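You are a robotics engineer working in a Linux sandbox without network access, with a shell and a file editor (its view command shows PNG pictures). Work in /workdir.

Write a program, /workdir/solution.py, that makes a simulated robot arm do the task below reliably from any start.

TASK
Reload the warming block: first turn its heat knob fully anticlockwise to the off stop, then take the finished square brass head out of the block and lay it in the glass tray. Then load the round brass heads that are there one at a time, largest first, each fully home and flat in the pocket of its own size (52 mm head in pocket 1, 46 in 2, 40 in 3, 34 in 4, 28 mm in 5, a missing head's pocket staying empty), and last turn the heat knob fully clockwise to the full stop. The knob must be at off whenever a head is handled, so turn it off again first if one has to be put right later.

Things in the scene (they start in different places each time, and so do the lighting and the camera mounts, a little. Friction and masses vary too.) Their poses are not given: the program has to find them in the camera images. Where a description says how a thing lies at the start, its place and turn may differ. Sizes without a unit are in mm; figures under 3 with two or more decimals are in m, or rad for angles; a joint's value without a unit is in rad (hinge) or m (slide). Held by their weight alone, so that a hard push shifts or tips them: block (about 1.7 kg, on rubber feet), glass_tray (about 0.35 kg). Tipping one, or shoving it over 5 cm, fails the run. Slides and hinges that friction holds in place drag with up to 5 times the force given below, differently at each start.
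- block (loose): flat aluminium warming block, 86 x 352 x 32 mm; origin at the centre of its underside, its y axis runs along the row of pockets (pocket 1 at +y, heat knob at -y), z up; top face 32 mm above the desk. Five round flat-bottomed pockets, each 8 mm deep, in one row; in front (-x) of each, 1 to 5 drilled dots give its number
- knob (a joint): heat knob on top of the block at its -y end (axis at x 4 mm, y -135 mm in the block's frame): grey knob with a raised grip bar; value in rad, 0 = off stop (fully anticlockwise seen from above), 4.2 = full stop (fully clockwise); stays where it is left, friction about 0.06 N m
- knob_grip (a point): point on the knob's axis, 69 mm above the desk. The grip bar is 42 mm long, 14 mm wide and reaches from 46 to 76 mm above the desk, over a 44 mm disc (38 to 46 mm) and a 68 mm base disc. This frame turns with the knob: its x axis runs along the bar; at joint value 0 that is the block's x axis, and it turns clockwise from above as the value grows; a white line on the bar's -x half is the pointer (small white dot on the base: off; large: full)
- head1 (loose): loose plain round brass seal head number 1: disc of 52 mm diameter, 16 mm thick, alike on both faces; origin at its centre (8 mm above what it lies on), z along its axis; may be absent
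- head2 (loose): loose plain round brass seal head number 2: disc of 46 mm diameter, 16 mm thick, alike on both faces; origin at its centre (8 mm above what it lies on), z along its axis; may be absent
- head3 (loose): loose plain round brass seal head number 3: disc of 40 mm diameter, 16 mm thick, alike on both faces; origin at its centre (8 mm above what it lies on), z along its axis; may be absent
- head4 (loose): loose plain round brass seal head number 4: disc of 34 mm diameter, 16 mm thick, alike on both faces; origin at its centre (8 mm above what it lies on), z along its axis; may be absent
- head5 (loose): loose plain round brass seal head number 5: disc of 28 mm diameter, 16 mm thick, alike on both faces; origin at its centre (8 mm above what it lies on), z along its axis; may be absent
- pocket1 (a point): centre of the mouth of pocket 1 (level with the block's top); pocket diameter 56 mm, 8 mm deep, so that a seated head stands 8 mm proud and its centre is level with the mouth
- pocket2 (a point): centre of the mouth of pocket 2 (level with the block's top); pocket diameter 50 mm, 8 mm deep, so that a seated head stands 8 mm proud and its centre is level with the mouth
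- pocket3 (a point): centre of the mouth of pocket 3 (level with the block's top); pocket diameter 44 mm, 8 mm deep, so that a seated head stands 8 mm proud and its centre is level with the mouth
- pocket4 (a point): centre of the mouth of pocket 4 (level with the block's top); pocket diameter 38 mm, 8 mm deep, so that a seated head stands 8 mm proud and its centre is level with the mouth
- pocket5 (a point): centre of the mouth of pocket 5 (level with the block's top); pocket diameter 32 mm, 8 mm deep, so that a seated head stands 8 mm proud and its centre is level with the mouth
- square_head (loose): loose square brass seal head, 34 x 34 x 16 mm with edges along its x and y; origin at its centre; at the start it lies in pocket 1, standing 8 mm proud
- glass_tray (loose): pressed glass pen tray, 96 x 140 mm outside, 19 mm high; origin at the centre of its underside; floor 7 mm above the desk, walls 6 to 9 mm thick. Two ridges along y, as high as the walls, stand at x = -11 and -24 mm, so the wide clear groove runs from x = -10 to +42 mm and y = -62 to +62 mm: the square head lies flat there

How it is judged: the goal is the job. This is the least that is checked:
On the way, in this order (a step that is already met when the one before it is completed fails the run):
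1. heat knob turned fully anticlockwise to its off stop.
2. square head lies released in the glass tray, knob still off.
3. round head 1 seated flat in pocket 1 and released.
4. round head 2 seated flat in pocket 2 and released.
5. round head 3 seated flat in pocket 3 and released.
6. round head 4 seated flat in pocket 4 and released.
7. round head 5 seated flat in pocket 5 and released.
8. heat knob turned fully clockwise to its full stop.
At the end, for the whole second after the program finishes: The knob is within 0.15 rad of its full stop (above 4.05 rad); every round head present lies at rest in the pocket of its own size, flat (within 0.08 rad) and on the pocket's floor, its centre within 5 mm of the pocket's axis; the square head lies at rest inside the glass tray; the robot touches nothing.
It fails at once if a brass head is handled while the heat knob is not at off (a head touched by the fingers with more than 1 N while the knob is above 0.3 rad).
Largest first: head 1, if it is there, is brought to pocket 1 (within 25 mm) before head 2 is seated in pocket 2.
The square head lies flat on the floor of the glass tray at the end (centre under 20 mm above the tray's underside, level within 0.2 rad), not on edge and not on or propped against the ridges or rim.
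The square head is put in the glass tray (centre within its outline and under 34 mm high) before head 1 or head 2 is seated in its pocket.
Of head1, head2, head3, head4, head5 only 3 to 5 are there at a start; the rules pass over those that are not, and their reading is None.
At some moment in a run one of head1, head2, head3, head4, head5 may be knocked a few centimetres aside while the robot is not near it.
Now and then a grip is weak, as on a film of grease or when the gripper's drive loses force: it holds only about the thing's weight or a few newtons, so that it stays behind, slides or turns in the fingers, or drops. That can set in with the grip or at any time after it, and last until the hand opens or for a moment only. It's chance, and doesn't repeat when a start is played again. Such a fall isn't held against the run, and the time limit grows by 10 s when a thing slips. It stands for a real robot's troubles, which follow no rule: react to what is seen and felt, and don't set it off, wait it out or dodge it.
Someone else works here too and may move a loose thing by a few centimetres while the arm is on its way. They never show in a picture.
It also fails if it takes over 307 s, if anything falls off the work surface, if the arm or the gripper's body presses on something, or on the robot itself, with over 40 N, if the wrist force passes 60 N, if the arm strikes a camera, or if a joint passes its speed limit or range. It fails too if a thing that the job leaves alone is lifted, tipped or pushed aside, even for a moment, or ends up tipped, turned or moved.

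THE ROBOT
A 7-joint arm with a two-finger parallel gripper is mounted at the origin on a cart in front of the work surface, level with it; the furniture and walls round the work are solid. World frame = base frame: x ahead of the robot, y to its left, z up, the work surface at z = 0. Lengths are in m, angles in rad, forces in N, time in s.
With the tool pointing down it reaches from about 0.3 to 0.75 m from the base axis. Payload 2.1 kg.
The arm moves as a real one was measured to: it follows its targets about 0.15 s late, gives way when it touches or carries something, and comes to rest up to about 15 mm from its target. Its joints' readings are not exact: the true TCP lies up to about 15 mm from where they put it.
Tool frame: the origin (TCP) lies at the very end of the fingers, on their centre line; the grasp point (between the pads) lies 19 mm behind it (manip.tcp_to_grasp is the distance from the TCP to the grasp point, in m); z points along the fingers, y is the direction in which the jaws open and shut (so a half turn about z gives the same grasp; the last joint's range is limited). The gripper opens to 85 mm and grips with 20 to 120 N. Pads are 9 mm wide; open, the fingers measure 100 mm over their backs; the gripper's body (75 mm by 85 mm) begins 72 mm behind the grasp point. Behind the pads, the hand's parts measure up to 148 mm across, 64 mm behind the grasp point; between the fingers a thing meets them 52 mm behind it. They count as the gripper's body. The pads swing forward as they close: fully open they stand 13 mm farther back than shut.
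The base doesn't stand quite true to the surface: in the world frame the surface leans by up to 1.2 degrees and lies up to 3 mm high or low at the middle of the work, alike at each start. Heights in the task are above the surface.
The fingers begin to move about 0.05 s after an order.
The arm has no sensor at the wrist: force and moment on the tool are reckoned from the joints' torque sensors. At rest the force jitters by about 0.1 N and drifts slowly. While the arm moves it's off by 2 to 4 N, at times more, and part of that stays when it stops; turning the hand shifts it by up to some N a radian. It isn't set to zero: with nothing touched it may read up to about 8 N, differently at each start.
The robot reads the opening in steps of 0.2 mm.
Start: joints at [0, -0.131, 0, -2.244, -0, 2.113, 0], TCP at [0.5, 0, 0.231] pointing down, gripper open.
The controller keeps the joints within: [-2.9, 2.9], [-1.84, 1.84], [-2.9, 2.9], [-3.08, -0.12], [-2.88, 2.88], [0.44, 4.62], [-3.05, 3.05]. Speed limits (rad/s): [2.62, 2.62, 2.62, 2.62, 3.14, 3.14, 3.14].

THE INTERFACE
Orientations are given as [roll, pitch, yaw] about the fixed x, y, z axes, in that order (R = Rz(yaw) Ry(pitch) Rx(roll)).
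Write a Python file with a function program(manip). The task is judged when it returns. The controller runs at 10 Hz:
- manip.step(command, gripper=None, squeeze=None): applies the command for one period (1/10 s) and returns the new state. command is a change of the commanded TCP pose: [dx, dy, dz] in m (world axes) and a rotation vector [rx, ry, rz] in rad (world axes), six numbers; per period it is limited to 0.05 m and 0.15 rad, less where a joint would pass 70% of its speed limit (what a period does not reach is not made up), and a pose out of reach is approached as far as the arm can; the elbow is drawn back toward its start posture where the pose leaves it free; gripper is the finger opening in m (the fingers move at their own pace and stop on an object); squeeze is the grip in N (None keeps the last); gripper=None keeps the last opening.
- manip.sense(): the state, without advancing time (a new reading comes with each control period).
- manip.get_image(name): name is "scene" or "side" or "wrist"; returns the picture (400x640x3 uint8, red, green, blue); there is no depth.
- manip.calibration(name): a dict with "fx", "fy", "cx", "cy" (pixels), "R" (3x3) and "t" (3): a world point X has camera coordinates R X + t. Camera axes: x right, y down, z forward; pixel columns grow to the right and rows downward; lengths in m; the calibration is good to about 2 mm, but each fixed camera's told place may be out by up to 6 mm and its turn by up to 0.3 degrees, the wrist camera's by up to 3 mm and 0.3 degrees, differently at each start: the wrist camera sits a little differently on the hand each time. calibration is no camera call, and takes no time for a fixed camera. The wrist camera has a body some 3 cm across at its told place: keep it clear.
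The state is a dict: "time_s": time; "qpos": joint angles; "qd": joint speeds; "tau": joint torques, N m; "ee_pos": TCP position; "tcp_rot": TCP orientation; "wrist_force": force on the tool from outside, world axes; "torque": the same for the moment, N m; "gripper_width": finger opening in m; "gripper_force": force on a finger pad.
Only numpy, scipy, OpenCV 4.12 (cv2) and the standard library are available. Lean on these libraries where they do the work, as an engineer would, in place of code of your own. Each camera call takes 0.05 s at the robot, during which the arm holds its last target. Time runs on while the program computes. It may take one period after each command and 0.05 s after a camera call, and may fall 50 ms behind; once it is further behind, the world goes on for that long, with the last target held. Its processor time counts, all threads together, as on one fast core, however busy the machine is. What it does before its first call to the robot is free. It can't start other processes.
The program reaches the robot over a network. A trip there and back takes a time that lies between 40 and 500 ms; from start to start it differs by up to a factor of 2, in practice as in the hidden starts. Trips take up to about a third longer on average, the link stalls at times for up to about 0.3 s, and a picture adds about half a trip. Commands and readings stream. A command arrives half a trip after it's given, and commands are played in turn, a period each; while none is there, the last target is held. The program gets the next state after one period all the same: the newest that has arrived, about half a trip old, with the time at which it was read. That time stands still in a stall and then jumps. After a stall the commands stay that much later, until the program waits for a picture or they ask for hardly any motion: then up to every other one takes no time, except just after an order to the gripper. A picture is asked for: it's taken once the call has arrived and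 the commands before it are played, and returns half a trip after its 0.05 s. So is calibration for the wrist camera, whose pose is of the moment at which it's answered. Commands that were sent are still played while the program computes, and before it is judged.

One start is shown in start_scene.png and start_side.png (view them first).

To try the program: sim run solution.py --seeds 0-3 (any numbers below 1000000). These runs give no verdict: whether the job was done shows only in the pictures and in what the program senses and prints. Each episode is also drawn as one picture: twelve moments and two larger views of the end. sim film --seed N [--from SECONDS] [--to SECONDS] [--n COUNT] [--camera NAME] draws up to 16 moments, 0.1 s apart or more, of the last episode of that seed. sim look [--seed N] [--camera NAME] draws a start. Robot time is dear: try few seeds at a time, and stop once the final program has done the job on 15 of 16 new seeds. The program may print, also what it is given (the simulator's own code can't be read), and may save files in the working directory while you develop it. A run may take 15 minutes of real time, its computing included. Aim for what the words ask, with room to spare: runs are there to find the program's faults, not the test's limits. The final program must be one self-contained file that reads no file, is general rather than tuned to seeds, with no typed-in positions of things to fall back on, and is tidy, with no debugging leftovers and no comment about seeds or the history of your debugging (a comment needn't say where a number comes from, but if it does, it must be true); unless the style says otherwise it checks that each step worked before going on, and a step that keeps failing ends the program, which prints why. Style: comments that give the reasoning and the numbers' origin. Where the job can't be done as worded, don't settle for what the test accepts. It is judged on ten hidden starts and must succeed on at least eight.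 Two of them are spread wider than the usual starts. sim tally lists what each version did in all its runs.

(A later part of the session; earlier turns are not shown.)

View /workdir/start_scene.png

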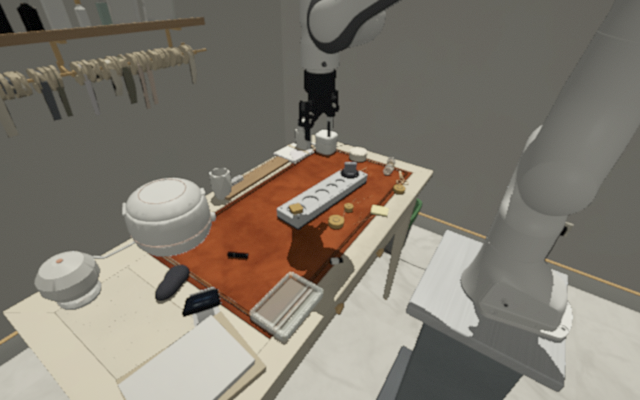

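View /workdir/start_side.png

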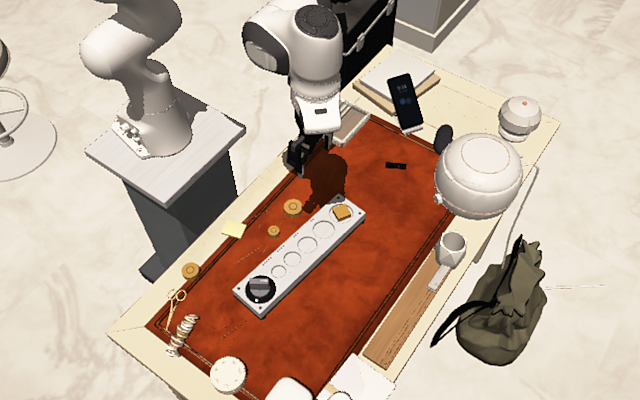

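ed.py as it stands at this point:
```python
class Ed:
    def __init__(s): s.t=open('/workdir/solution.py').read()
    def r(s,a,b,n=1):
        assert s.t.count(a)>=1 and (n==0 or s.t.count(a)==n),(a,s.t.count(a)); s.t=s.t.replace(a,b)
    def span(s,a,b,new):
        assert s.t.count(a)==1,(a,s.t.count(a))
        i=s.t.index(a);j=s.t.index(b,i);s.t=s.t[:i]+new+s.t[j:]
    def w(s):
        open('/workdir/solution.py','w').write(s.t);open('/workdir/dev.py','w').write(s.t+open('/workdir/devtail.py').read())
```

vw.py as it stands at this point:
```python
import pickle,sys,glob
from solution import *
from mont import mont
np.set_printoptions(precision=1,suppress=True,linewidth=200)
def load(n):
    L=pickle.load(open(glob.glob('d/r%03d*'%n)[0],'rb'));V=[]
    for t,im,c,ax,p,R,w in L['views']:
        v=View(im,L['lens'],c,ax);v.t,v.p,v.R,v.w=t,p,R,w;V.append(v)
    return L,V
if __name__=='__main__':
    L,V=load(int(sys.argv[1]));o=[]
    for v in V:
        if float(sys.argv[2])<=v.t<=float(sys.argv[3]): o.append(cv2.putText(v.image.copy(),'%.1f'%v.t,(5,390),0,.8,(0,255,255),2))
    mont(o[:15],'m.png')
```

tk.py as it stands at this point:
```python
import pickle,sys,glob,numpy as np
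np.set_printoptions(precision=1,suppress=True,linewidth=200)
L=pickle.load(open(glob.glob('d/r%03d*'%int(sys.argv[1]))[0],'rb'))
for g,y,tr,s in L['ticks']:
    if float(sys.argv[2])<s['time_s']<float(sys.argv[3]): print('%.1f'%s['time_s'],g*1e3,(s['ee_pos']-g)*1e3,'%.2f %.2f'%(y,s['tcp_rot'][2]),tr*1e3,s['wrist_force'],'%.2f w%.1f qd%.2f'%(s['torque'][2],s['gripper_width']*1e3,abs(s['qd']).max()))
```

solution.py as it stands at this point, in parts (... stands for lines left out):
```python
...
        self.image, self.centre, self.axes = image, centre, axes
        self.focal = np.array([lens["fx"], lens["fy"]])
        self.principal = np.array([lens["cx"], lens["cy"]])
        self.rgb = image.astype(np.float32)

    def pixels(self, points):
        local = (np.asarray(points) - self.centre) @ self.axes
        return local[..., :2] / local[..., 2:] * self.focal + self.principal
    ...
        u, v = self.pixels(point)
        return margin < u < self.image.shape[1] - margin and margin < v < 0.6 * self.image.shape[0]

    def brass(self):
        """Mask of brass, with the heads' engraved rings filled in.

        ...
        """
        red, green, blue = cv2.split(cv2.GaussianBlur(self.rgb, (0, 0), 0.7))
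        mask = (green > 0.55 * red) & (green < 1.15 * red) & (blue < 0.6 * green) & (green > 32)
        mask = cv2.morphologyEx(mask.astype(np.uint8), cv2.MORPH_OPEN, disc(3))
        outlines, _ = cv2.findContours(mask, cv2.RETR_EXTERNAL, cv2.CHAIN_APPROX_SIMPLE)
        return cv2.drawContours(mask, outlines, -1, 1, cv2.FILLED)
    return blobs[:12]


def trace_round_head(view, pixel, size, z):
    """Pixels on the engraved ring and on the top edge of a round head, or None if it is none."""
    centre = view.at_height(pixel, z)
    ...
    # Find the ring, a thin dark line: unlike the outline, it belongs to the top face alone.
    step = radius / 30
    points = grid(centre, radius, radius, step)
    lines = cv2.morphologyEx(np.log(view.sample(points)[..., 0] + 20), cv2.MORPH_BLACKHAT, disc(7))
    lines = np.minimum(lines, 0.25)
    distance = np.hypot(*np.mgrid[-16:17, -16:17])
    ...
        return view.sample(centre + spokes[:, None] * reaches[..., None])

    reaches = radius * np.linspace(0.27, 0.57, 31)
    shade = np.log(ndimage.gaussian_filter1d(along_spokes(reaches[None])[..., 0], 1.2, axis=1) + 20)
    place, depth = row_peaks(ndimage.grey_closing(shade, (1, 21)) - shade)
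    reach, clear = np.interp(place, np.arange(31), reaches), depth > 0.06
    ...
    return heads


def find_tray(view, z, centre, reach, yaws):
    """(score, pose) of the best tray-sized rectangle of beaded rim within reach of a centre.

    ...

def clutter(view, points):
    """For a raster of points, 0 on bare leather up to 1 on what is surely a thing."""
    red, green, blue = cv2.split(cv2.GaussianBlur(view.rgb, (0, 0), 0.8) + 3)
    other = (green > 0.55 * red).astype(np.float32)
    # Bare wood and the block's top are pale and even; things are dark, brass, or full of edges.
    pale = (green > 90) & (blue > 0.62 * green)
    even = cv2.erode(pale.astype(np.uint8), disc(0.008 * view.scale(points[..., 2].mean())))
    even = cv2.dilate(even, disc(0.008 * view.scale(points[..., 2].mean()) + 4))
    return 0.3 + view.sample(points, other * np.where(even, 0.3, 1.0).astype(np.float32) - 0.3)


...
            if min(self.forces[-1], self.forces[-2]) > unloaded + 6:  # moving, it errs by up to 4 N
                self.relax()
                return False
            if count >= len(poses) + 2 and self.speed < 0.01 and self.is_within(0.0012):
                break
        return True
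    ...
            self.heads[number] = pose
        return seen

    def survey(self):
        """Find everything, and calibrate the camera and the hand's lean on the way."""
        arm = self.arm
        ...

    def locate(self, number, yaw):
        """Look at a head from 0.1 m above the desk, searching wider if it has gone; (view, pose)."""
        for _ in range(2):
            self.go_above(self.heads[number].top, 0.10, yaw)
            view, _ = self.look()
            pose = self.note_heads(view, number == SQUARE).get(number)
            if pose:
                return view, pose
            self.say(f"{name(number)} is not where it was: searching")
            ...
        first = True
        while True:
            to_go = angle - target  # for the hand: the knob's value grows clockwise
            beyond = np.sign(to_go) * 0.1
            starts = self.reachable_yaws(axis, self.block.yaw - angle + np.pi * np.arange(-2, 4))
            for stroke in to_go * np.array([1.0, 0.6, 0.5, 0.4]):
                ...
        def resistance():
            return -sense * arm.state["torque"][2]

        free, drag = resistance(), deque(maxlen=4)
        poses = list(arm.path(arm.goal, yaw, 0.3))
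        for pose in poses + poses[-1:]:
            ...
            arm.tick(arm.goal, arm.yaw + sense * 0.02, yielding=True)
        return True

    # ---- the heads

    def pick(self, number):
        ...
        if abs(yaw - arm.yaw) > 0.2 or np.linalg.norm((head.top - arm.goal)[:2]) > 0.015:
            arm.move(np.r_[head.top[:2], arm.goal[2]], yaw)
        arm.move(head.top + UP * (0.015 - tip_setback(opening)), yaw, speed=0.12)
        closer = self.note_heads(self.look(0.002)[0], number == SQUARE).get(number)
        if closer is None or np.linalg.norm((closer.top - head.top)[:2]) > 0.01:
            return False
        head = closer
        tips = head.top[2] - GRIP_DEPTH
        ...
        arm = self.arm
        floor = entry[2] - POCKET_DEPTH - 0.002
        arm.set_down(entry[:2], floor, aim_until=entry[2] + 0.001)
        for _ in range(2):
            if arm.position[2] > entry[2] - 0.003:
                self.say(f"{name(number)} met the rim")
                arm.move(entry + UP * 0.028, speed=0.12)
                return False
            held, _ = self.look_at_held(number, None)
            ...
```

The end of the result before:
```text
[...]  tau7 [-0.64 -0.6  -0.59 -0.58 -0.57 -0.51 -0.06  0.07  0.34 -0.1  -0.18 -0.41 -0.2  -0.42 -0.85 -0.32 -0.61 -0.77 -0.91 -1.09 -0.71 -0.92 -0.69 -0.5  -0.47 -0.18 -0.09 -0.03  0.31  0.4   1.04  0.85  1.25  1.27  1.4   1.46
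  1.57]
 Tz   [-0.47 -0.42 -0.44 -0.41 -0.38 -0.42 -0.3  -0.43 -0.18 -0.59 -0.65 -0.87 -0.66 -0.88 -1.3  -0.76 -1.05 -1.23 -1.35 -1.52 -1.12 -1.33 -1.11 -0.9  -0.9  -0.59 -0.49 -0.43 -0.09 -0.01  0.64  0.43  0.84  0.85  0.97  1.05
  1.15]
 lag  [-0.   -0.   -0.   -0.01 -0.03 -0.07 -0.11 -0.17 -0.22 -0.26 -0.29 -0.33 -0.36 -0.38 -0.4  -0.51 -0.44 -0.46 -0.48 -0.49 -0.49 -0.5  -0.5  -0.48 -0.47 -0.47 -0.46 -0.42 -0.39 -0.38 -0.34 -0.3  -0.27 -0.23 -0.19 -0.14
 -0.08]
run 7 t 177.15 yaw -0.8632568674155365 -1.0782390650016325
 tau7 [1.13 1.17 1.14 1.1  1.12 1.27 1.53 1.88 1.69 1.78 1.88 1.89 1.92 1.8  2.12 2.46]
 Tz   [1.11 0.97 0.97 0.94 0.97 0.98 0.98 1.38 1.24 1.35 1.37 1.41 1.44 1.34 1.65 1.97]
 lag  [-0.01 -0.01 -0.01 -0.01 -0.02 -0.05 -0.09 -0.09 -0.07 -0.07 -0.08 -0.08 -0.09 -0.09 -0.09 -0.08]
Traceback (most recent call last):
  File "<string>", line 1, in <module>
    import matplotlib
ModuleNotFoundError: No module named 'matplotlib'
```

```bash
cd /workdir && cat > e30.py <<'E'
from ed import Ed
e=Ed()
e.span('    def brass(self):','        mask = cv2.morphologyEx(mask.astype','''    def unlike_leather(self):
        """Mask of what is too green to be the red leather pad.

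        Channel ratios survive the hard shadows: in the pictures green/red is about 0.35 for leather
        and over 0.6 for brass. With little else in view the exposure rises until red clips, and
        leather's green then reaches 170, brass's over 215.
        """
        red, green, _ = cv2.split(self.smooth)
        return green > np.maximum(0.55 * red, 200 - 2.5 * (255 - red))

    def brass(self):
        """Mask of brass, with the heads' engraved rings filled in.

        Its blue/green is under 0.5 (desk, block and glass: over 0.7), until green clips too.
        """
        red, green, blue = cv2.split(self.smooth)
        yellow = blue < np.maximum(0.6 * green, 245 - 10 * (255 - green))
        mask = self.unlike_leather() & yellow & (green < 1.15 * red) & (green > 32)
''')
e.r('''        self.rgb = image.astype(np.float32)
''','''        self.rgb = image.astype(np.float32)
        self.smooth = cv2.GaussianBlur(self.rgb, (0, 0), 0.7)
''')
e.r('''def trace_round_head(''','''def brass_shade(colours):
    """Log brightness of brass; the factors put its three channels level, so clipping doesn't flatten it."""
    return np.log((colours * np.float32([1.0, 1.3, 2.3])).max(-1) + 20)


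def trace_round_head(''')
e.r("np.log(view.sample(points)[..., 0] + 20), cv2","brass_shade(view.sample(points)), cv2")
e.r("np.log(ndimage.gaussian_filter1d(along_spokes(reaches[None])[..., 0], 1.2, axis=1) + 20)","ndimage.gaussian_filter1d(brass_shade(along_spokes(reaches[None])), 1.2, axis=1)")
e.r('''def find_tray(view''','''def find_round_patch(view, top, size):
    """Pose of a head on the leather within 12 mm of `top`, by its outline alone, or None.

    This serves when glare hides the ring. The head's side is part of the patch, which costs 2 mm.
    """
    step, half = 0.0005, size / 2 + 0.006
    points = grid(top, half + 0.012, half + 0.012, step)
    patch = view.sample(points, (view.unlike_leather() & (view.smooth[..., 1] > 32)).astype(np.float32))
    out = np.linalg.norm(grid(np.zeros(3), half, half, step), axis=-1) - size / 2
    face, around = out < 0, (out > 0.001) & (out < 0.006)
    match = cv2.matchTemplate(patch, (face / face.sum() - around / around.sum()).astype(np.float32), cv2.TM_CCORR)
    _, score, _, (col, row) = cv2.minMaxLoc(match)
    return Pose(points[row + len(out) // 2, col + len(out) // 2]) if score > 0.7 else None


def find_tray(view''')
e.r('''    red, green, blue = cv2.split(cv2.GaussianBlur(view.rgb, (0, 0), 0.8) + 3)
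    other = (green > 0.55 * red).astype(np.float32)
''','''    _, green, blue = cv2.split(view.smooth)
    other = view.unlike_leather() | (view.smooth.max(-1) < 20)
''')
e.r("other * np.where(even, 0.3, 1.0).astype(np.float32) - 0.3)","(other * np.where(even, 0.3, 1.0) - 0.3).astype(np.float32))")
e.r('''    def survey(self):''','''    def sight(self, view, number):
        """Pose of one head in a close view aimed at it, or None."""
        pose = self.note_heads(view, number == SQUARE).get(number)
        last = self.heads[number].top
        if pose is None and number != SQUARE and not over_block(self.block, last):
            pose = find_round_patch(view, view.at_height(view.pixels(last), self.top_height(last)), size_of(number))
        return pose

    def survey(self):''')
e.r('''        for _ in range(2):
            self.go_above(self.heads[number].top, 0.10, yaw)
            view, _ = self.look()
            pose = self.note_heads(view, number == SQUARE).get(number)
''','''        for turn in (0.0, 0.0, 0.8, -0.8):  # turning the hand moves its shadow and changes the exposure
            self.go_above(self.heads[number].top, 0.10, yaw + turn)
            view, _ = self.look()
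            pose = self.sight(view, number)
''')
e.r('''        closer = self.note_heads(self.look(0.002)[0], number == SQUARE).get(number)
        if closer is None or np.linalg.norm((closer.top - head.top)[:2]) > 0.01:
''','''        closer = self.sight(self.look(0.002)[0], number)
        if closer is None or np.linalg.norm((closer.top - head.top)[:2]) > 0.01:
            self.say(f"{name(number)} is not between the fingers")
''')
e.span('''        free, drag = resistance()''','''    # ---- the heads''','''        # Wrist and pads twist, so the knob trails the command by 0.1 rad or more.
        poses = list(arm.path(arm.goal, yaw + sense * 0.1 * to_stop, 0.3))
        drag = deque([resistance()], maxlen=3)
        for pose in poses + poses[-1:] * 2:
            arm.tick(*pose, yielding=True)
            # The reading drifts by up to 3 N m a radian and a stop gives some 9, so only a jump counts.
            if (arm.fresh and resistance() > drag[-1] + 1.0) or arm.width > BAR_WIDTH + 0.008:
                return False
            drag.append(resistance())
        # Creep on until the stop pushes back, well short of the 2 N m or so that would spin the block.
        while to_stop and sense * (arm.yaw - yaw) < 0.3 and resistance() < np.mean(drag) + 0.4:
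            arm.tick(arm.goal, arm.yaw + sense * 0.02, yielding=True)
        return True

''')
e.r("beyond = np.sign(to_go) * 0.1","beyond = np.sign(to_go) * 0.1")
e.r("and self.speed < 0.01 and self.is_within(0.0012):","and self.speed < 0.01 and np.linalg.norm(self.goal - self.position) < 0.0016:")
e.w()
E
cp solution.py old.py; python3 e30.py; cat > t23.py <<'E'
from vw import *
import old, solution as S
from scipy.spatial.transform import Rotation
tot=[0,0];
for n in range(3,8):
    L,V=load(n); blk=None
    for v in V:
        b=S.find_block(v,0.04 if blk is None else blk.top[2],blk)
        if b: blk=b
        if blk is None: continue
        eh=lambda p: blk.top[2]+.012 if over_block(blk,p) else blk.top[2]-.016
        vo=old.View(v.image,L['lens'],v.centre,v.axes)
        a=old.find_heads(vo,eh);c=S.find_heads(v,eh)
        tot[0]+=len(a);tot[1]+=len(c)
        if set(a)!=set(c): print(n,'%.1f'%v.t,'z%.0f'%(v.p[2]*1e3),sorted(a),sorted(c))
        for k,h in c.items():
            if k in a and np.linalg.norm(a[k].top-h.top)>.002 and v.p[2]<.2: print('   diff',n,'%.1f'%v.t,k,(h.top-a[k].top)*1e3)
            if v.p[2]<.12 and np.linalg.norm((h.top-v.p)[:2])<.02 and not over_block(blk,h.top):
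                t=v.at_height(v.pixels(h.top),eh(h.top)); f=S.find_round_patch(v,t+[.004,.004,0],HEAD_DIAMETER[k])
                print('      patch',n,'%.1f'%v.t,k,'z%.0f'%(v.p[2]*1e3),'dz %.1f'%((h.top[2]-eh(h.top))*1e3),f and (f.top-h.top)*1e3)
print(tot)
E
python3 t23.py; python3 tk.py 5 40 52 | tail -n +1 | awk 'NR%1==0' | sed -n 1,120p | cut -c1-130
```

```text
      patch 3 43.4 1 z109 dz -1.1 [-1.2 -0.7  1.1]
      patch 3 46.3 1 z29 dz -1.5 [-0.6 -1.6  1.5]
3 54.0 z55 [1] []
      patch 3 63.0 2 z110 dz 1.7 None
      patch 3 66.2 2 z35 dz -0.3 None
      patch 3 81.3 3 z110 dz -5.7 [-2.  -1.7  5.7]
      patch 3 83.2 3 z31 dz -5.8 [-2.2 -2.9  5.8]
   diff 3 88.2 2 [ 0.4  0.5 -2.1]
      patch 3 96.3 4 z112 dz -0.6 [-1.2  0.6  0.6]
      patch 3 99.3 4 z34 dz -1.1 [-1.9 -0.6  1.1]
3 109.8 z58 [2, 3, 4] [3, 4]
3 112.0 z59 [2, 3, 4] [3, 4]
3 115.9 z48 [2, 3, 4] [3, 4]
3 117.7 z116 [2, 3, 4, 5] [2, 3, 4]
      patch 3 119.8 5 z114 dz -1.6 [-1.3  1.3  1.6]
      patch 3 123.7 5 z36 dz -1.2 [-1.9  1.2  1.2]
3 130.6 z60 [3, 4, 5] [4, 5]
   diff 3 130.6 5 [ 0.9 -0.7 -3. ]
3 131.7 z62 [3, 4, 5] [4, 5]
3 133.4 z63 [3, 4, 5] [4, 5]
3 137.6 z65 [3, 4, 5] [4, 5]
   diff 3 137.6 5 [ 0.7 -0.7 -2.7]
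3 141.0 z46 [3, 4, 5] [5]
   diff 3 141.0 5 [ 0.7 -0.7 -2.7]
3 143.0 z113 [3, 4, 5] [3, 5]
4 29.6 z114 [1] []
      patch 4 51.6 1 z109 dz 1.5 [-0.3 -0.7 -1.5]
      patch 4 54.0 1 z34 dz 2.0 [-0.5 -0.4 -2. ]
      patch 4 72.2 2 z31 dz -1.1 [-1.9 -1.2  1.1]
4 89.5 z110 [] [3]
      patch 4 89.5 3 z110 dz 4.2 [-0.  -0.1 -4.2]
4 94.1 z106 [] [3]
      patch 4 94.1 3 z106 dz 2.9 [-0.1 -0.3 -2.9]
      patch 5 54.3 1 z110 dz -0.1 [ 0.5 -0.   0.1]
      patch 5 56.1 1 z30 dz 0.4 [-0.9 -0.4 -0.4]
      patch 5 72.2 3 z109 dz -4.5 [-1.3 -2.   4.5]
      patch 5 75.0 3 z29 dz -4.4 [-1.2 -3.1  4.4]
5 84.7 z63 [2] [3]
   diff 5 89.9 1 [ 0.6  1.5 -2.5]
      patch 5 95.2 4 z35 dz 0.4 [-0.9  1.3 -0.4]
5 105.9 z62 [3, 4, 5] [3, 5]
5 108.5 z44 [3, 4, 5] [3, 5]
5 110.6 z112 [3, 4, 5] [3, 5]
      patch 5 112.4 5 z112 dz -0.7 [-0.6  1.2  0.7]
      patch 5 115.5 5 z36 dz 0.1 [-1.4  0.5 -0.1]
   diff 5 126.1 4 [-3.4  0.8 14.3]
   diff 5 126.1 5 [ 0.4 -0.4 -2.4]
5 149.3 z128 [3, 4, 5] [3, 4]
      patch 6 55.2 1 z110 dz -0.3 [-1.1 -0.6  0.3]
      patch 6 58.4 1 z33 dz -0.5 [-1.2 -1.1  0.5]
6 64.4 z60 [5] [1, 5]
      patch 6 72.5 2 z108 dz 4.2 [-0.2 -0.1 -4.2]
      patch 6 75.6 2 z37 dz 4.7 [-0.2  0.2 -4.7]
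      patch 6 93.8 3 z109 dz 1.1 [-0.3 -0.8 -1.1]
      patch 6 95.3 3 z36 dz 0.7 [-0.8 -0.8 -0.7]
   diff 6 103.8 1 [ 0.2  0.4 -2. ]
      patch 6 113.0 4 z111 dz -5.9 [-2.5  1.1  5.9]
      patch 6 115.0 4 z32 dz -5.7 [-3.5  2.   5.7]
      patch 6 129.1 5 z111 dz 0.4 [-0.9  1.4 -0.4]
6 131.4 z34 [] [5]
      patch 6 131.4 5 z34 dz 0.4 [-1.9  1.4 -0.4]
      patch 6 133.7 5 z107 dz 1.3 [-0.8  0.7 -1.3]
6 136.6 z35 [] [5]
      patch 6 136.6 5 z35 dz 1.6 [-1.   0.7 -1.6]
      patch 6 138.9 5 z108 dz 1.0 [-0.8  0.8 -1. ]
6 141.5 z34 [] [5]
      patch 6 141.5 5 z34 dz 1.7 [-0.9  0.7 -1.7]
      patch 6 143.9 5 z107 dz 0.4 [-0.9  0.9 -0.4]
6 146.5 z34 [] [5]
      patch 6 146.5 5 z34 dz 1.3 [-1.5  0.8 -1.3]
      patch 6 148.8 5 z107 dz 0.4 [-0.9  0.9 -0.4]
6 151.4 z34 [] [5]
      patch 6 151.4 5 z34 dz 0.7 [-1.3  0.9 -0.7]
      patch 6 153.4 5 z108 dz 0.2 [-1.   1.  -0.2]
6 157.2 z36 [] [5]
      patch 6 157.2 5 z36 dz 0.4 [-1.9  1.4 -0.4]
7 36.7 z60 [1] []
   diff 7 51.5 3 [ 1.2 -0.4 -3.2]
      patch 7 53.5 1 z109 dz 0.4 [-0.4 -0.4 -0.4]
      patch 7 55.5 1 z30 dz -0.4 [-1.1 -1.1  0.4]
7 64.9 z42 [1] []
      patch 7 72.7 2 z37 dz 3.5 [ 0.2  0.7 -3.5]
7 81.9 z58 [1] []
7 83.7 z58 [1] [2]
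7 86.2 z41 [2] []
   diff 7 88.4 1 [ 0.2  0.7 -1.9]
   diff 7 88.4 2 [-0.4 -0.7  3.5]
      patch 7 90.4 3 z108 dz -4.8 [-1.2 -1.7  4.8]
      patch 7 92.2 3 z32 dz -4.1 [-1.2 -2.9  4.1]
7 97.3 z75 [2] []
7 98.4 z63 [2] []
7 101.0 z43 [3] []
   diff 7 102.8 4 [-0.5  0.2 -2.1]
   diff 7 105.3 2 [ 2.2  1.1 -3.7]
      patch 7 105.3 4 z111 dz -1.3 [-1.8  0.6  1.3]
      patch 7 106.9 4 z33 dz -2.3 [-2.4  0.8  2.3]
   diff 7 113.4 3 [ 19.7 -54.3  -2.6]
7 114.4 z65 [2, 3] [3]
7 117.3 z43 [2, 3, 4] [3, 4]
      patch 7 121.4 5 z109 dz -0.9 None
      patch 7 123.2 5 z37 dz -3.0 None
7 135.5 z45 [3, 4, 5] [4, 5]
   diff 7 135.5 5 [ 0.9 -0.7 -2.8]
   diff 7 137.8 4 [ 0.4 -0.  -2. ]
7 149.6 z128 [3, 4, 5] [4, 5]
   diff 7 159.7 3 [-1.  -3.8  5.7]
   diff 7 159.7 4 [ 0.3  0.8 -2.1]
   diff 7 159.7 5 [ 0.3  0.5 -2.2]
7 172.8 z129 [3, 4, 5] [4, 5]
7 182.1 z127 [3, 4, 5] [4, 5]
7 189.8 z212 [1, 2, 3, 4, 5] [1, 2, 4, 5]
[423, 401]
40.1 [582.2  46.1  41.7] [-1.4 -0.5  1.1] 0.25 0.25 [1.6 2.4 3.3] [1.5 1.4 3.8] 0.36 w48.1 qd0.01
40.2 [582.2  46.1  41.7] [-1.  -0.5  1. ] 0.25 0.25 [1.8 2.4 3.2] [1.1 1.4 3.6] 0.30 w48.1 qd0.01
40.3 [582.2  46.1  41.7] [-0.8 -0.4  1. ] 0.25 0.25 [1.8 2.4 3.2] [1.1 1.6 3.3] 0.31 w48.1 qd0.01
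40.4 [582.2  46.1  41.7] [-0.7 -0.4  1. ] 0.25 0.25 [1.8 2.4 3.2] [1.  1.4 3.3] 0.27 w46.7 qd0.01
40.5 [582.2  46.1  41.7] [-0.4 -0.3  1.3] 0.25 0.25 [1.8 2.4 3.2] [-3.2  0.4 10.9] 0.04 w32.2 qd0.05
40.6 [582.2  46.1  41.7] [0.3 0.2 1.9] 0.25 0.25 [1.8 2.4 3.2] [-0.4  0.3  0.9] -0.02 w30.8 qd0.02
40.7 [582.2  46.1  41.7] [0.2 0.3 1.8] 0.25 0.24 [1.8 2.4 3.2] [-0.3  0.2  1.3] 0.01 w30.8 qd0.01
40.8 [582.2  46.1  41.7] [0.2 0.3 1.7] 0.25 0.24 [1.8 2.4 3.2] [-0.2  0.4  1.6] 0.04 w30.8 qd0.00
40.9 [582.2  46.1  44.6] [ 0.2  0.3 -1.1] 0.25 0.24 [1.7 2.4 2.9] [-0.1  0.5  1.8] 0.09 w30.8 qd0.00
41.0 [582.2  46.1  52.2] [ 0.2  0.4 -8.8] 0.25 0.24 [1.7 2.4 2.9] [0.  0.4 1.8] 0.05 w30.8 qd0.00
41.1 [582.2  46.1  63. ] [  0.3   0.4 -19.4] 0.25 0.24 [1.7 2.3 2.9] [0.1 0.2 0.9] 0.05 w30.8 qd0.01
41.2 [582.2  46.1  75.4] [  1.6   0.7 -30.2] 0.25 0.24 [1.7 2.3 2.9] [-0.5 -0.1  0.8] -0.06 w30.8 qd0.08
41.3 [582.2  46.1  87.7] [  3.6   1.  -37.1] 0.25 0.24 [1.7 2.3 2.9] [ 0.6 -0.4  0.3] 0.03 w30.8 qd0.20
41.4 [582.2  46.1  98.5] [  5.6   1.3 -36.7] 0.25 0.25 [1.7 2.3 2.9] [ 1.4  0.1 -1. ] 0.17 w30.8 qd0.29
41.5 [582.2  46.1 106.1] [  6.6   1.3 -29.8] 0.25 0.25 [1.7 2.3 2.9] [ 1.3  0.8 -0.1] 0.25 w30.8 qd0.32
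41.6 [582.2  46.1 109. ] [  6.4   1.1 -18.4] 0.25 0.25 [1.7 2.3 2.9] [1.3 0.8 2.2] 0.24 w30.8 qd0.29
41.7 [581.1  49.3 109. ] [ 6.6 -2.3 -6.9] 0.25 0.25 [1.2 2.3 2.9] [0.2 0.8 2.3] 0.10 w30.8 qd0.21
41.8 [578.1  58.2 109. ] [  8.6 -11.3   0.6] 0.24 0.25 [1.2 2.3 2.9] [0.5 0.4 1.8] 0.13 w30.8 qd0.10
41.9 [573.4  72.  109. ] [ 12.5 -24.3   2.3] 0.24 0.25 [1.2 2.3 2.9] [0.9 0.6 3.4] 0.25 w30.8 qd0.04
42.0 [567.3  90.  109. ] [ 16.9 -37.5   1.2] 0.23 0.25 [1.2 2.3 2.9] [-0.3 -0.3  1.3] 0.02 w30.8 qd0.14
42.1 [560.1 111.2 109. ] [ 20.1 -47.8  -1.1] 0.22 0.25 [1.2 2.3 2.9] [ 0.6 -0.5  1.2] 0.08 w30.8 qd0.28
42.2 [552.1 135.  109. ] [ 22.3 -52.4  -2.9] 0.21 0.24 [1.2 2.3 2.9] [ 0.8 -0.3  2.1] 0.09 w30.8 qd0.42
42.2 [543.5 160.3 109. ] [ 28.2 -69.   -3.2] 0.20 0.24 [1.2 2.3 2.9] [ 1.3 -0.5  0.8] 0.17 w30.8 qd0.46
42.4 [534.7 186.5 109. ] [ 26.4 -62.6  -2.7] 0.19 0.23 [1.2 2.3 2.9] [1.4 0.  1.7] 0.19 w30.8 qd0.57
42.5 [525.8 212.7 109. ] [ 24.8 -59.8  -1.9] 0.18 0.22 [1.2 2.3 2.9] [1.9 0.5 1.4] 0.35 w30.8 qd0.63
42.6 [517.2 238.1 109. ] [ 24.7 -61.3  -1.4] 0.17 0.21 [1.2 2.3 2.9] [0.8 0.3 1. ] 0.17 w30.8 qd0.65
42.7 [509.2 261.8 109. ] [ 22.2 -56.3  -1.1] 0.16 0.20 [1.2 2.3 2.9] [1.7 1.1 1.2] 0.30 w30.8 qd0.65
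42.8 [502. 283. 109.] [ 19.8 -54.1  -1. ] 0.15 0.19 [1.2 2.3 2.9] [1.5 0.1 0.9] 0.17 w30.8 qd0.63
42.9 [495.9 301.  109. ] [ 14.  -46.2  -0.7] 0.14 0.18 [1.2 2.3 2.9] [-0.   0.8  1.6] 0.09 w30.8 qd0.57
43.0 [491.2 314.9 109. ] [ 10.2 -39.9   0.6] 0.13 0.17 [1.2 2.3 2.9] [-0.5  0.8  1.1] 0.09 w30.8 qd0.50
43.1 [488.2 323.8 109. ] [  6.8 -27.2   2.7] 0.13 0.16 [1.2 2.3 2.9] [1.2 0.6 2.4] 0.22 w30.8 qd0.41
43.2 [487.2 326.9 109. ] [  3.7 -14.2   2.4] 0.13 0.15 [1.2 2.3 2.9] [1.6 0.2 1.4] 0.22 w30.8 qd0.33
43.3 [487.2 326.9 109. ] [ 1.2 -3.8  1. ] 0.13 0.15 [1.2 2.3 2.9] [0.8 0.2 0.4] 0.10 w30.8 qd0.25
43.4 [487.2 326.9 109. ] [-0.7  4.6 -1. ] 0.13 0.14 [1.2 2.3 2.8] [0.9 1.7 0.8] 0.24 w30.8 qd0.12
43.5 [487.2 326.9 109. ] [-0.9  6.9 -1.7] 0.13 0.14 [1.4 2.3 2.9] [0.9 0.7 1.7] 0.18 w30.8 qd0.04
43.6 [487.2 326.9 109. ] [ 0.2  5.9 -1.7] 0.13 0.14 [1.5 1.8 3.2] [0.8 0.7 0.9] 0.15 w30.8 qd0.03
43.7 [487.2 326.9 109. ] [ 1.3  4.6 -1.5] 0.13 0.13 [1.5 1.3 3.4] [0.6 0.5 2.1] 0.09 w30.8 qd0.04
43.8 [487.2 326.9 109. ] [ 2.   4.  -1.3] 0.13 0.13 [1.3 0.8 3.6] [0.5 0.2 2. ] 0.09 w30.8 qd0.05
43.8 [487.2 326.9 109. ] [ 2.1  3.9 -1.3] 0.13 0.13 [1.1 0.2 3.8] [0.8 0.4 2.3] 0.12 w30.8 qd0.05
44.0 [487.2 326.9 109. ] [ 2.5  2.7 -1.5] 0.13 0.13 [1.1 0.2 3.8] [0.9 0.3 0.7] 0.17 w30.8 qd0.04
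44.1 [487.2 326.9 109. ] [ 2.5  2.6 -1.6] 0.13 0.13 [ 0.7 -0.1  4. ] [1.  0.8 1.1] 0.20 w30.8 qd0.02
44.6 [485.7 325.3 107.3] [ 4.   3.8 -0.1] 0.13 0.13 [ 0.4 -0.4  4.2] [0.7 0.5 2.2] 0.14 w30.8 qd0.01
44.7 [482.  321.1 102.9] [7.8 8.  4.3] 0.13 0.13 [ 0.4 -0.4  4.2] [0.4 0.6 2.2] 0.12 w30.8 qd0.01
44.8 [476.7 315.1  96.7] [12.3 12.7  9.5] 0.12 0.13 [ 0.4 -0.4  4.2] [0.8 1.2 2.5] 0.11 w30.8 qd0.07
44.9 [470.7 308.3  89.5] [15.3 15.8 13.4] 0.12 0.13 [ 0.4 -0.4  4.2] [0.3 2.1 1.9] 0.15 w30.8 qd0.20
45.0 [464.6 301.5  82.3] [17.  16.9 15.1] 0.12 0.13 [ 0.4 -0.4  4.2] [1.3 1.3 1.7] 0.23 w30.8 qd0.31
45.1 [459.3 295.5  76.1] [16.2 14.9 13.4] 0.11 0.12 [ 0.4 -0.4  4.2] [1.4 0.  1.3] 0.17 w30.8 qd0.37
45.2 [455.6 291.3  71.7] [13.7 11.3 10. ] 0.11 0.12 [ 0.4 -0.4  4.2] [1.2 0.5 2.4] 0.26 w30.8 qd0.37
45.2 [454.1 289.7  70. ] [11.6  8.7  7.4] 0.11 0.12 [ 0.4 -0.4  4.2] [ 0.3 -0.2  3.2] 0.07 w30.8 qd0.34
45.4 [454.1 289.7  67.6] [5.  1.3 2.5] 0.11 0.11 [ 0.4 -0.4  4.2] [ 1.  -0.2  0.9] 0.19 w30.8 qd0.23
45.5 [454.1 289.7  61.9] [ 2.  -1.8  5.8] 0.11 0.11 [ 0.4 -0.4  4.2] [-0.   0.5  1.7] 0.16 w30.8 qd0.10
45.5 [454.1 289.7  55.1] [ 1.4 -2.2 11.8] 0.11 0.11 [0.3 0.1 4.2] [0.6 1.6 2. ] 0.23 w30.8 qd0.06
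45.7 [454.1 289.7  49.4] [ 0.5 -2.3 15.4] 0.11 0.11 [0.1 0.3 4.2] [1.8 1.  2.3] 0.34 w30.8 qd0.10
45.8 [454.1 289.7  47. ] [-0.7 -1.9 12.8] 0.11 0.11 [0.  0.6 4.2] [1.7 1.  2.9] 0.33 w30.8 qd0.15
45.9 [454.1 289.7  47. ] [-1.5 -1.4  6.9] 0.11 0.11 [0.1 0.9 4.2] [1.  1.  1.4] 0.26 w30.8 qd0.16
46.0 [454.1 289.7  47. ] [-1.8 -0.9  0.2] 0.11 0.12 [0.3 1.1 4.2] [0.9 1.3 1.5] 0.25 w30.8 qd0.11
46.1 [454.1 289.7  47. ] [-1.4 -0.8 -2.5] 0.11 0.12 [0.6 1.2 4.5] [1.2 0.8 2.2] 0.25 w30.8 qd0.04
46.2 [454.1 289.7  47. ] [-0.7 -0.8 -2.4] 0.11 0.11 [0.7 1.3 4.8] [ 0.  -0.3  1.8] 0.02 w30.8 qd0.02
46.3 [454.1 289.7  47. ] [-0.3 -0.9 -2.3] 0.11 0.11 [0.8 1.4 5.1] [-0.6  0.3  1.7] -0.05 w30.8 qd0.02
46.4 [454.1 289.7  45.4] [-0.  -0.8 -0.5] 0.11 0.11 [0.9 1.5 5.4] [-0.5  0.9  1.7] -0.01 w30.8 qd0.02
46.5 [454.1 289.7  43.8] [ 0.2 -0.6  1.2] 0.11 0.12 [0.9 1.6 5.4] [0.4 0.8 1.9] 0.12 w30.8 qd0.02
46.5 [454.1 289.7  42.2] [ 0.1 -0.5  2.8] 0.11 0.12 [0.9 1.7 5.4] [0.7 0.6 1.4] 0.15 w30.8 qd0.02
46.7 [454.1 289.7  40.6] [ 0.1 -0.4  4.4] 0.11 0.12 [0.8 1.8 5.4] [0.9 0.8 1.5] 0.21 w30.8 qd0.02
46.8 [454.1 289.7  39. ] [-0.1 -0.5  5.7] 0.11 0.12 [0.8 1.8 5.4] [1.5 0.2 1.4] 0.20 w30.8 qd0.02
46.9 [454.1 289.7  37.4] [-0.3 -0.7  6.2] 0.11 0.12 [0.8 1.9 5.4] [ 0.7 -0.3  1.8] 0.07 w30.8 qd0.03
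47.0 [454.1 289.7  35.8] [-0.3 -0.7  6.1] 0.11 0.12 [0.9 2.  5.4] [1.4 0.2 1.9] 0.21 w30.8 qd0.04
47.0 [454.1 289.7  34.2] [-0.4 -0.7  6.9] 0.11 0.12 [0.9 2.1 5.4] [0.9 0.3 1.5] 0.16 w30.8 qd0.05
47.0 [454.1 289.7  32.6] [-0.4 -0.7  8.5] 0.11 0.12 [1.  2.2 5.4] [0.9 0.3 1.5] 0.16 w30.8 qd0.05
47.3 [454.1 289.7  31. ] [-0.4 -0.6  5.3] 0.11 0.12 [1.  2.2 5.4] [2.4 0.2 1.7] 0.39 w30.8 qd0.03
47.4 [454.1 289.7  29.4] [-0.4 -0.5  5.9] 0.11 0.12 [1.  2.3 5.4] [1.4 0.9 1.2] 0.29 w30.8 qd0.02
47.5 [454.1 289.7  27.8] [-0.3 -0.4  6.8] 0.11 0.12 [1.1 2.3 5.4] [0.8 0.7 1.7] 0.16 w30.8 qd0.02
47.6 [454.1 289.7  26.2] [-0.3 -0.4  7.3] 0.11 0.12 [1.1 2.4 5.4] [0.9 0.6 1.6] 0.18 w30.8 qd0.03
47.7 [454.1 289.7  24.6] [-0.3 -0.5  7.2] 0.11 0.12 [1.1 2.4 5.4] [1.1 1.  2. ] 0.22 w30.8 qd0.04
47.8 [454.1 289.7  23. ] [-0.4 -0.5  7. ] 0.11 0.12 [1.2 2.5 5.4] [0.6 0.1 2.5] 0.08 w30.8 qd0.04
47.9 [454.1 289.7  21.4] [-0.4 -0.5  6.9] 0.11 0.12 [1.2 2.6 5.4] [1.8 0.4 2.7] 0.31 w30.8 qd0.04
48.0 [454.1 289.7  19.8] [-0.4 -0.4  7. ] 0.11 0.12 [1.3 2.6 5.4] [ 1.8 -0.3  1.9] 0.25 w30.8 qd0.04
48.1 [454.1 289.7  18.2] [-0.4 -0.4  6.9] 0.11 0.12 [1.3 2.7 5.4] [ 0.8 -0.4  1.7] 0.11 w30.8 qd0.04
48.1 [454.1 289.7  16.6] [-0.4 -0.4  7.2] 0.11 0.12 [1.4 2.7 5.4] [ 0.  -0.6  2.1] -0.01 w30.8 qd0.04
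48.3 [454.1 289.7  15. ] [-0.5 -0.4  6.9] 0.11 0.12 [1.4 2.8 5.4] [0.1 0.1 1.7] 0.02 w30.8 qd0.04
48.4 [454.1 289.7  13.4] [ 0.1 -0.   8.3] 0.11 0.12 [1.5 2.8 5.4] [ 0.  -0.7  4.8] -0.00 w30.8 qd0.02
48.5 [454.1 289.7  11.8] [0.3 0.1 9.9] 0.11 0.12 [1.5 2.8 5.4] [-0.1 -0.9  4.3] 0.01 w30.8 qd0.01
48.6 [454.1 289.7  10.2] [ 0.6  0.3 11.5] 0.11 0.12 [1.4 2.8 5.4] [-0.2 -0.2  6.2] 0.08 w30.8 qd0.02
48.7 [454.1 289.7   8.6] [ 0.9  0.5 13. ] 0.11 0.12 [1.4 2.8 5.4] [-0.8 -0.6  8.6] -0.04 w30.8 qd0.02
48.8 [454.1 289.7   7. ] [ 1.1  0.7 14.6] 0.11 0.12 [1.3 2.7 5.4] [-1.4 -0.1 10.2] -0.04 w30.8 qd0.02
48.9 [454.1 289.7  21.6] [ 1.4  0.9 -0. ] 0.11 0.12 [1.3 2.7 5.4] [-1.6 -0.3 12. ] -0.07 w31.0 qd0.02
48.9 [454.1 289.7  21.5] [ 1.7  1.1 -0. ] 0.11 0.12 [1.3 2.7 5.4] [-1.8 -0.9 13.1] -0.10 w31.0 qd0.01
49.1 [454.1 289.7  21.5] [2.1 1.3 0.1] 0.11 0.12 [1.3 2.7 5.4] [-1.8 -0.6 10.4] -0.12 w30.8 qd0.01
49.2 [454.1 289.7  21.6] [2.6 1.7 0.4] 0.11 0.12 [1.3 2.7 5.4] [-0.2 -0.1  1.6] -0.05 w30.8 qd0.01
49.3 [454.1 289.7  21.6] [2.7 1.8 0.5] 0.11 0.12 [1.3 2.7 5.4] [-0.6 -0.   1.7] -0.07 w30.8 qd0.00
49.3 [454.1 289.7  21.6] [2.7 1.8 0.5] 0.11 0.12 [1.3 2.7 5.4] [-0.5  0.2  1.8] -0.07 w30.8 qd0.00
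49.5 [454.1 289.7  21.6] [2.8 1.9 0.6] 0.11 0.12 [1.3 2.7 5.4] [-0.4  0.5  3.7] -0.02 w39.4 qd0.02
49.6 [454.1 289.7  21.6] [3.5 2.4 1.1] 0.11 0.12 [1.3 2.7 5.4] [1.2 0.1 3.1] 0.16 w47.9 qd0.01
49.7 [454.1 289.7  21.6] [3.8 2.6 1.4] 0.11 0.12 [1.3 2.7 5.4] [ 0.6 -0.1  2.3] 0.08 w48.1 qd0.00
49.8 [454.1 289.7  21.6] [3.8 2.6 1.4] 0.11 0.12 [1.3 2.7 5.4] [ 0.4 -0.4  2.7] 0.06 w48.1 qd0.00
49.8 [454.1 289.7  24.6] [ 3.8  2.6 -1.6] 0.11 0.12 [0.8 2.4 5.2] [ 0.5 -0.4  2.2] 0.06 w48.1 qd0.00
50.0 [454.1 289.7  32.6] [ 3.8  2.6 -9.7] 0.11 0.12 [0.8 2.4 5.2] [ 0.5 -0.2  2.7] 0.05 w48.1 qd0.00
50.1 [454.1 289.7  44.2] [  3.8   2.7 -21.3] 0.11 0.12 [0.3 2.  5.2] [ 0.5 -0.4  2.8] 0.02 w48.1 qd0.00
50.2 [454.1 289.7  58. ] [  3.7   2.6 -34.7] 0.11 0.12 [0.3 2.  5.2] [ 0.6 -0.9  2.5] 0.01 w48.1 qd0.07
50.3 [454.1 289.7  72.5] [  3.2   2.1 -45.7] 0.11 0.12 [0.3 2.  5.2] [ 0.1 -0.3  2.8] 0.00 w48.1 qd0.14
50.4 [454.1 289.7  86.3] [  3.4   2.  -51.7] 0.11 0.11 [0.3 2.  5.2] [0.2 0.2 2.7] 0.02 w48.1 qd0.24
50.5 [454.1 289.7  98. ] [  3.9   2.  -50.2] 0.11 0.11 [0.3 2.  5.2] [0.1 0.4 3. ] 0.10 w48.1 qd0.32
50.6 [454.1 289.7 106. ] [  4.5   1.9 -42.3] 0.11 0.11 [0.3 2.  5.2] [1.6 0.4 3.4] 0.26 w48.1 qd0.36
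50.7 [454.1 289.7 109. ] [  4.4   1.6 -29.1] 0.11 0.11 [0.3 2.  5.2] [0.2 0.3 3.4] 0.06 w48.1 qd0.35
50.8 [456.9 291.1 109. ] [  0.9  -0.3 -14.6] 0.11 0.11 [-0.2  1.8  5.2] [0.6 0.2 4.8] 0.08 w48.1 qd0.31
50.9 [463.8 294.6 109. ] [-6.8 -4.4 -3.2] 0.11 0.11 [-0.2  1.8  5.2] [ 1.3 -0.1  3. ] 0.18 w48.1 qd0.22
51.0 [472.7 299.2 109. ] [-16.5  -9.4   3.6] 0.11 0.11 [-0.2  1.8  5.2] [1.1 2.1 3.4] 0.33 w48.1 qd0.12
51.1 [481.7 303.9 109. ] [-25.4 -14.    6.2] 0.11 0.11 [-0.2  1.8  5.2] [0.4 0.4 3.7] 0.11 w48.1 qd0.05
51.2 [488.5 307.4 109. ] [-29.5 -15.7   6.5] 0.11 0.11 [-0.2  1.8  5.2] [-0.3 -0.6  3.7] 0.00 w48.1 qd0.19
51.3 [491.3 308.8 109. ] [-26.2 -13.1   6.8] 0.11 0.11 [-0.2  1.8  5.2] [-0.2 -0.5  1.3] -0.01 w48.1 qd0.32
51.4 [491.3 308.8 109. ] [-16.8  -7.    6.8] 0.11 0.11 [-0.2  1.8  4.7] [0.6 0.5 3.7] 0.12 w48.1 qd0.39
51.4 [491.3 308.8 109. ] [-10.1  -3.1   6.3] 0.11 0.11 [-0.2  1.8  4.2] [ 1.  -0.6  3.3] 0.08 w48.1 qd0.37
51.5 [491.3 308.8 109. ] [-2.2  0.8  4.8] 0.11 0.11 [0.3 2.  3.7] [1.6 0.1 3.4] 0.12 w48.1 qd0.26
51.7 [491.3 308.8 109. ] [1.5 2.6 2.7] 0.11 0.11 [0.6 1.9 3.2] [1.4 0.2 3.2] 0.13 w48.1 qd0.10
51.8 [491.3 308.8 109. ] [1.9 2.9 0.6] 0.11 0.11 [0.4 1.6 2.8] [ 1.4 -0.3  3. ] 0.18 w48.1 qd0.02
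51.9 [491.3 308.8 109. ] [1.8 2.8 0.2] 0.11 0.11 [0.1 1.2 2.7] [0.8 0.9 2.6] 0.22 w48.1 qd0.01
```

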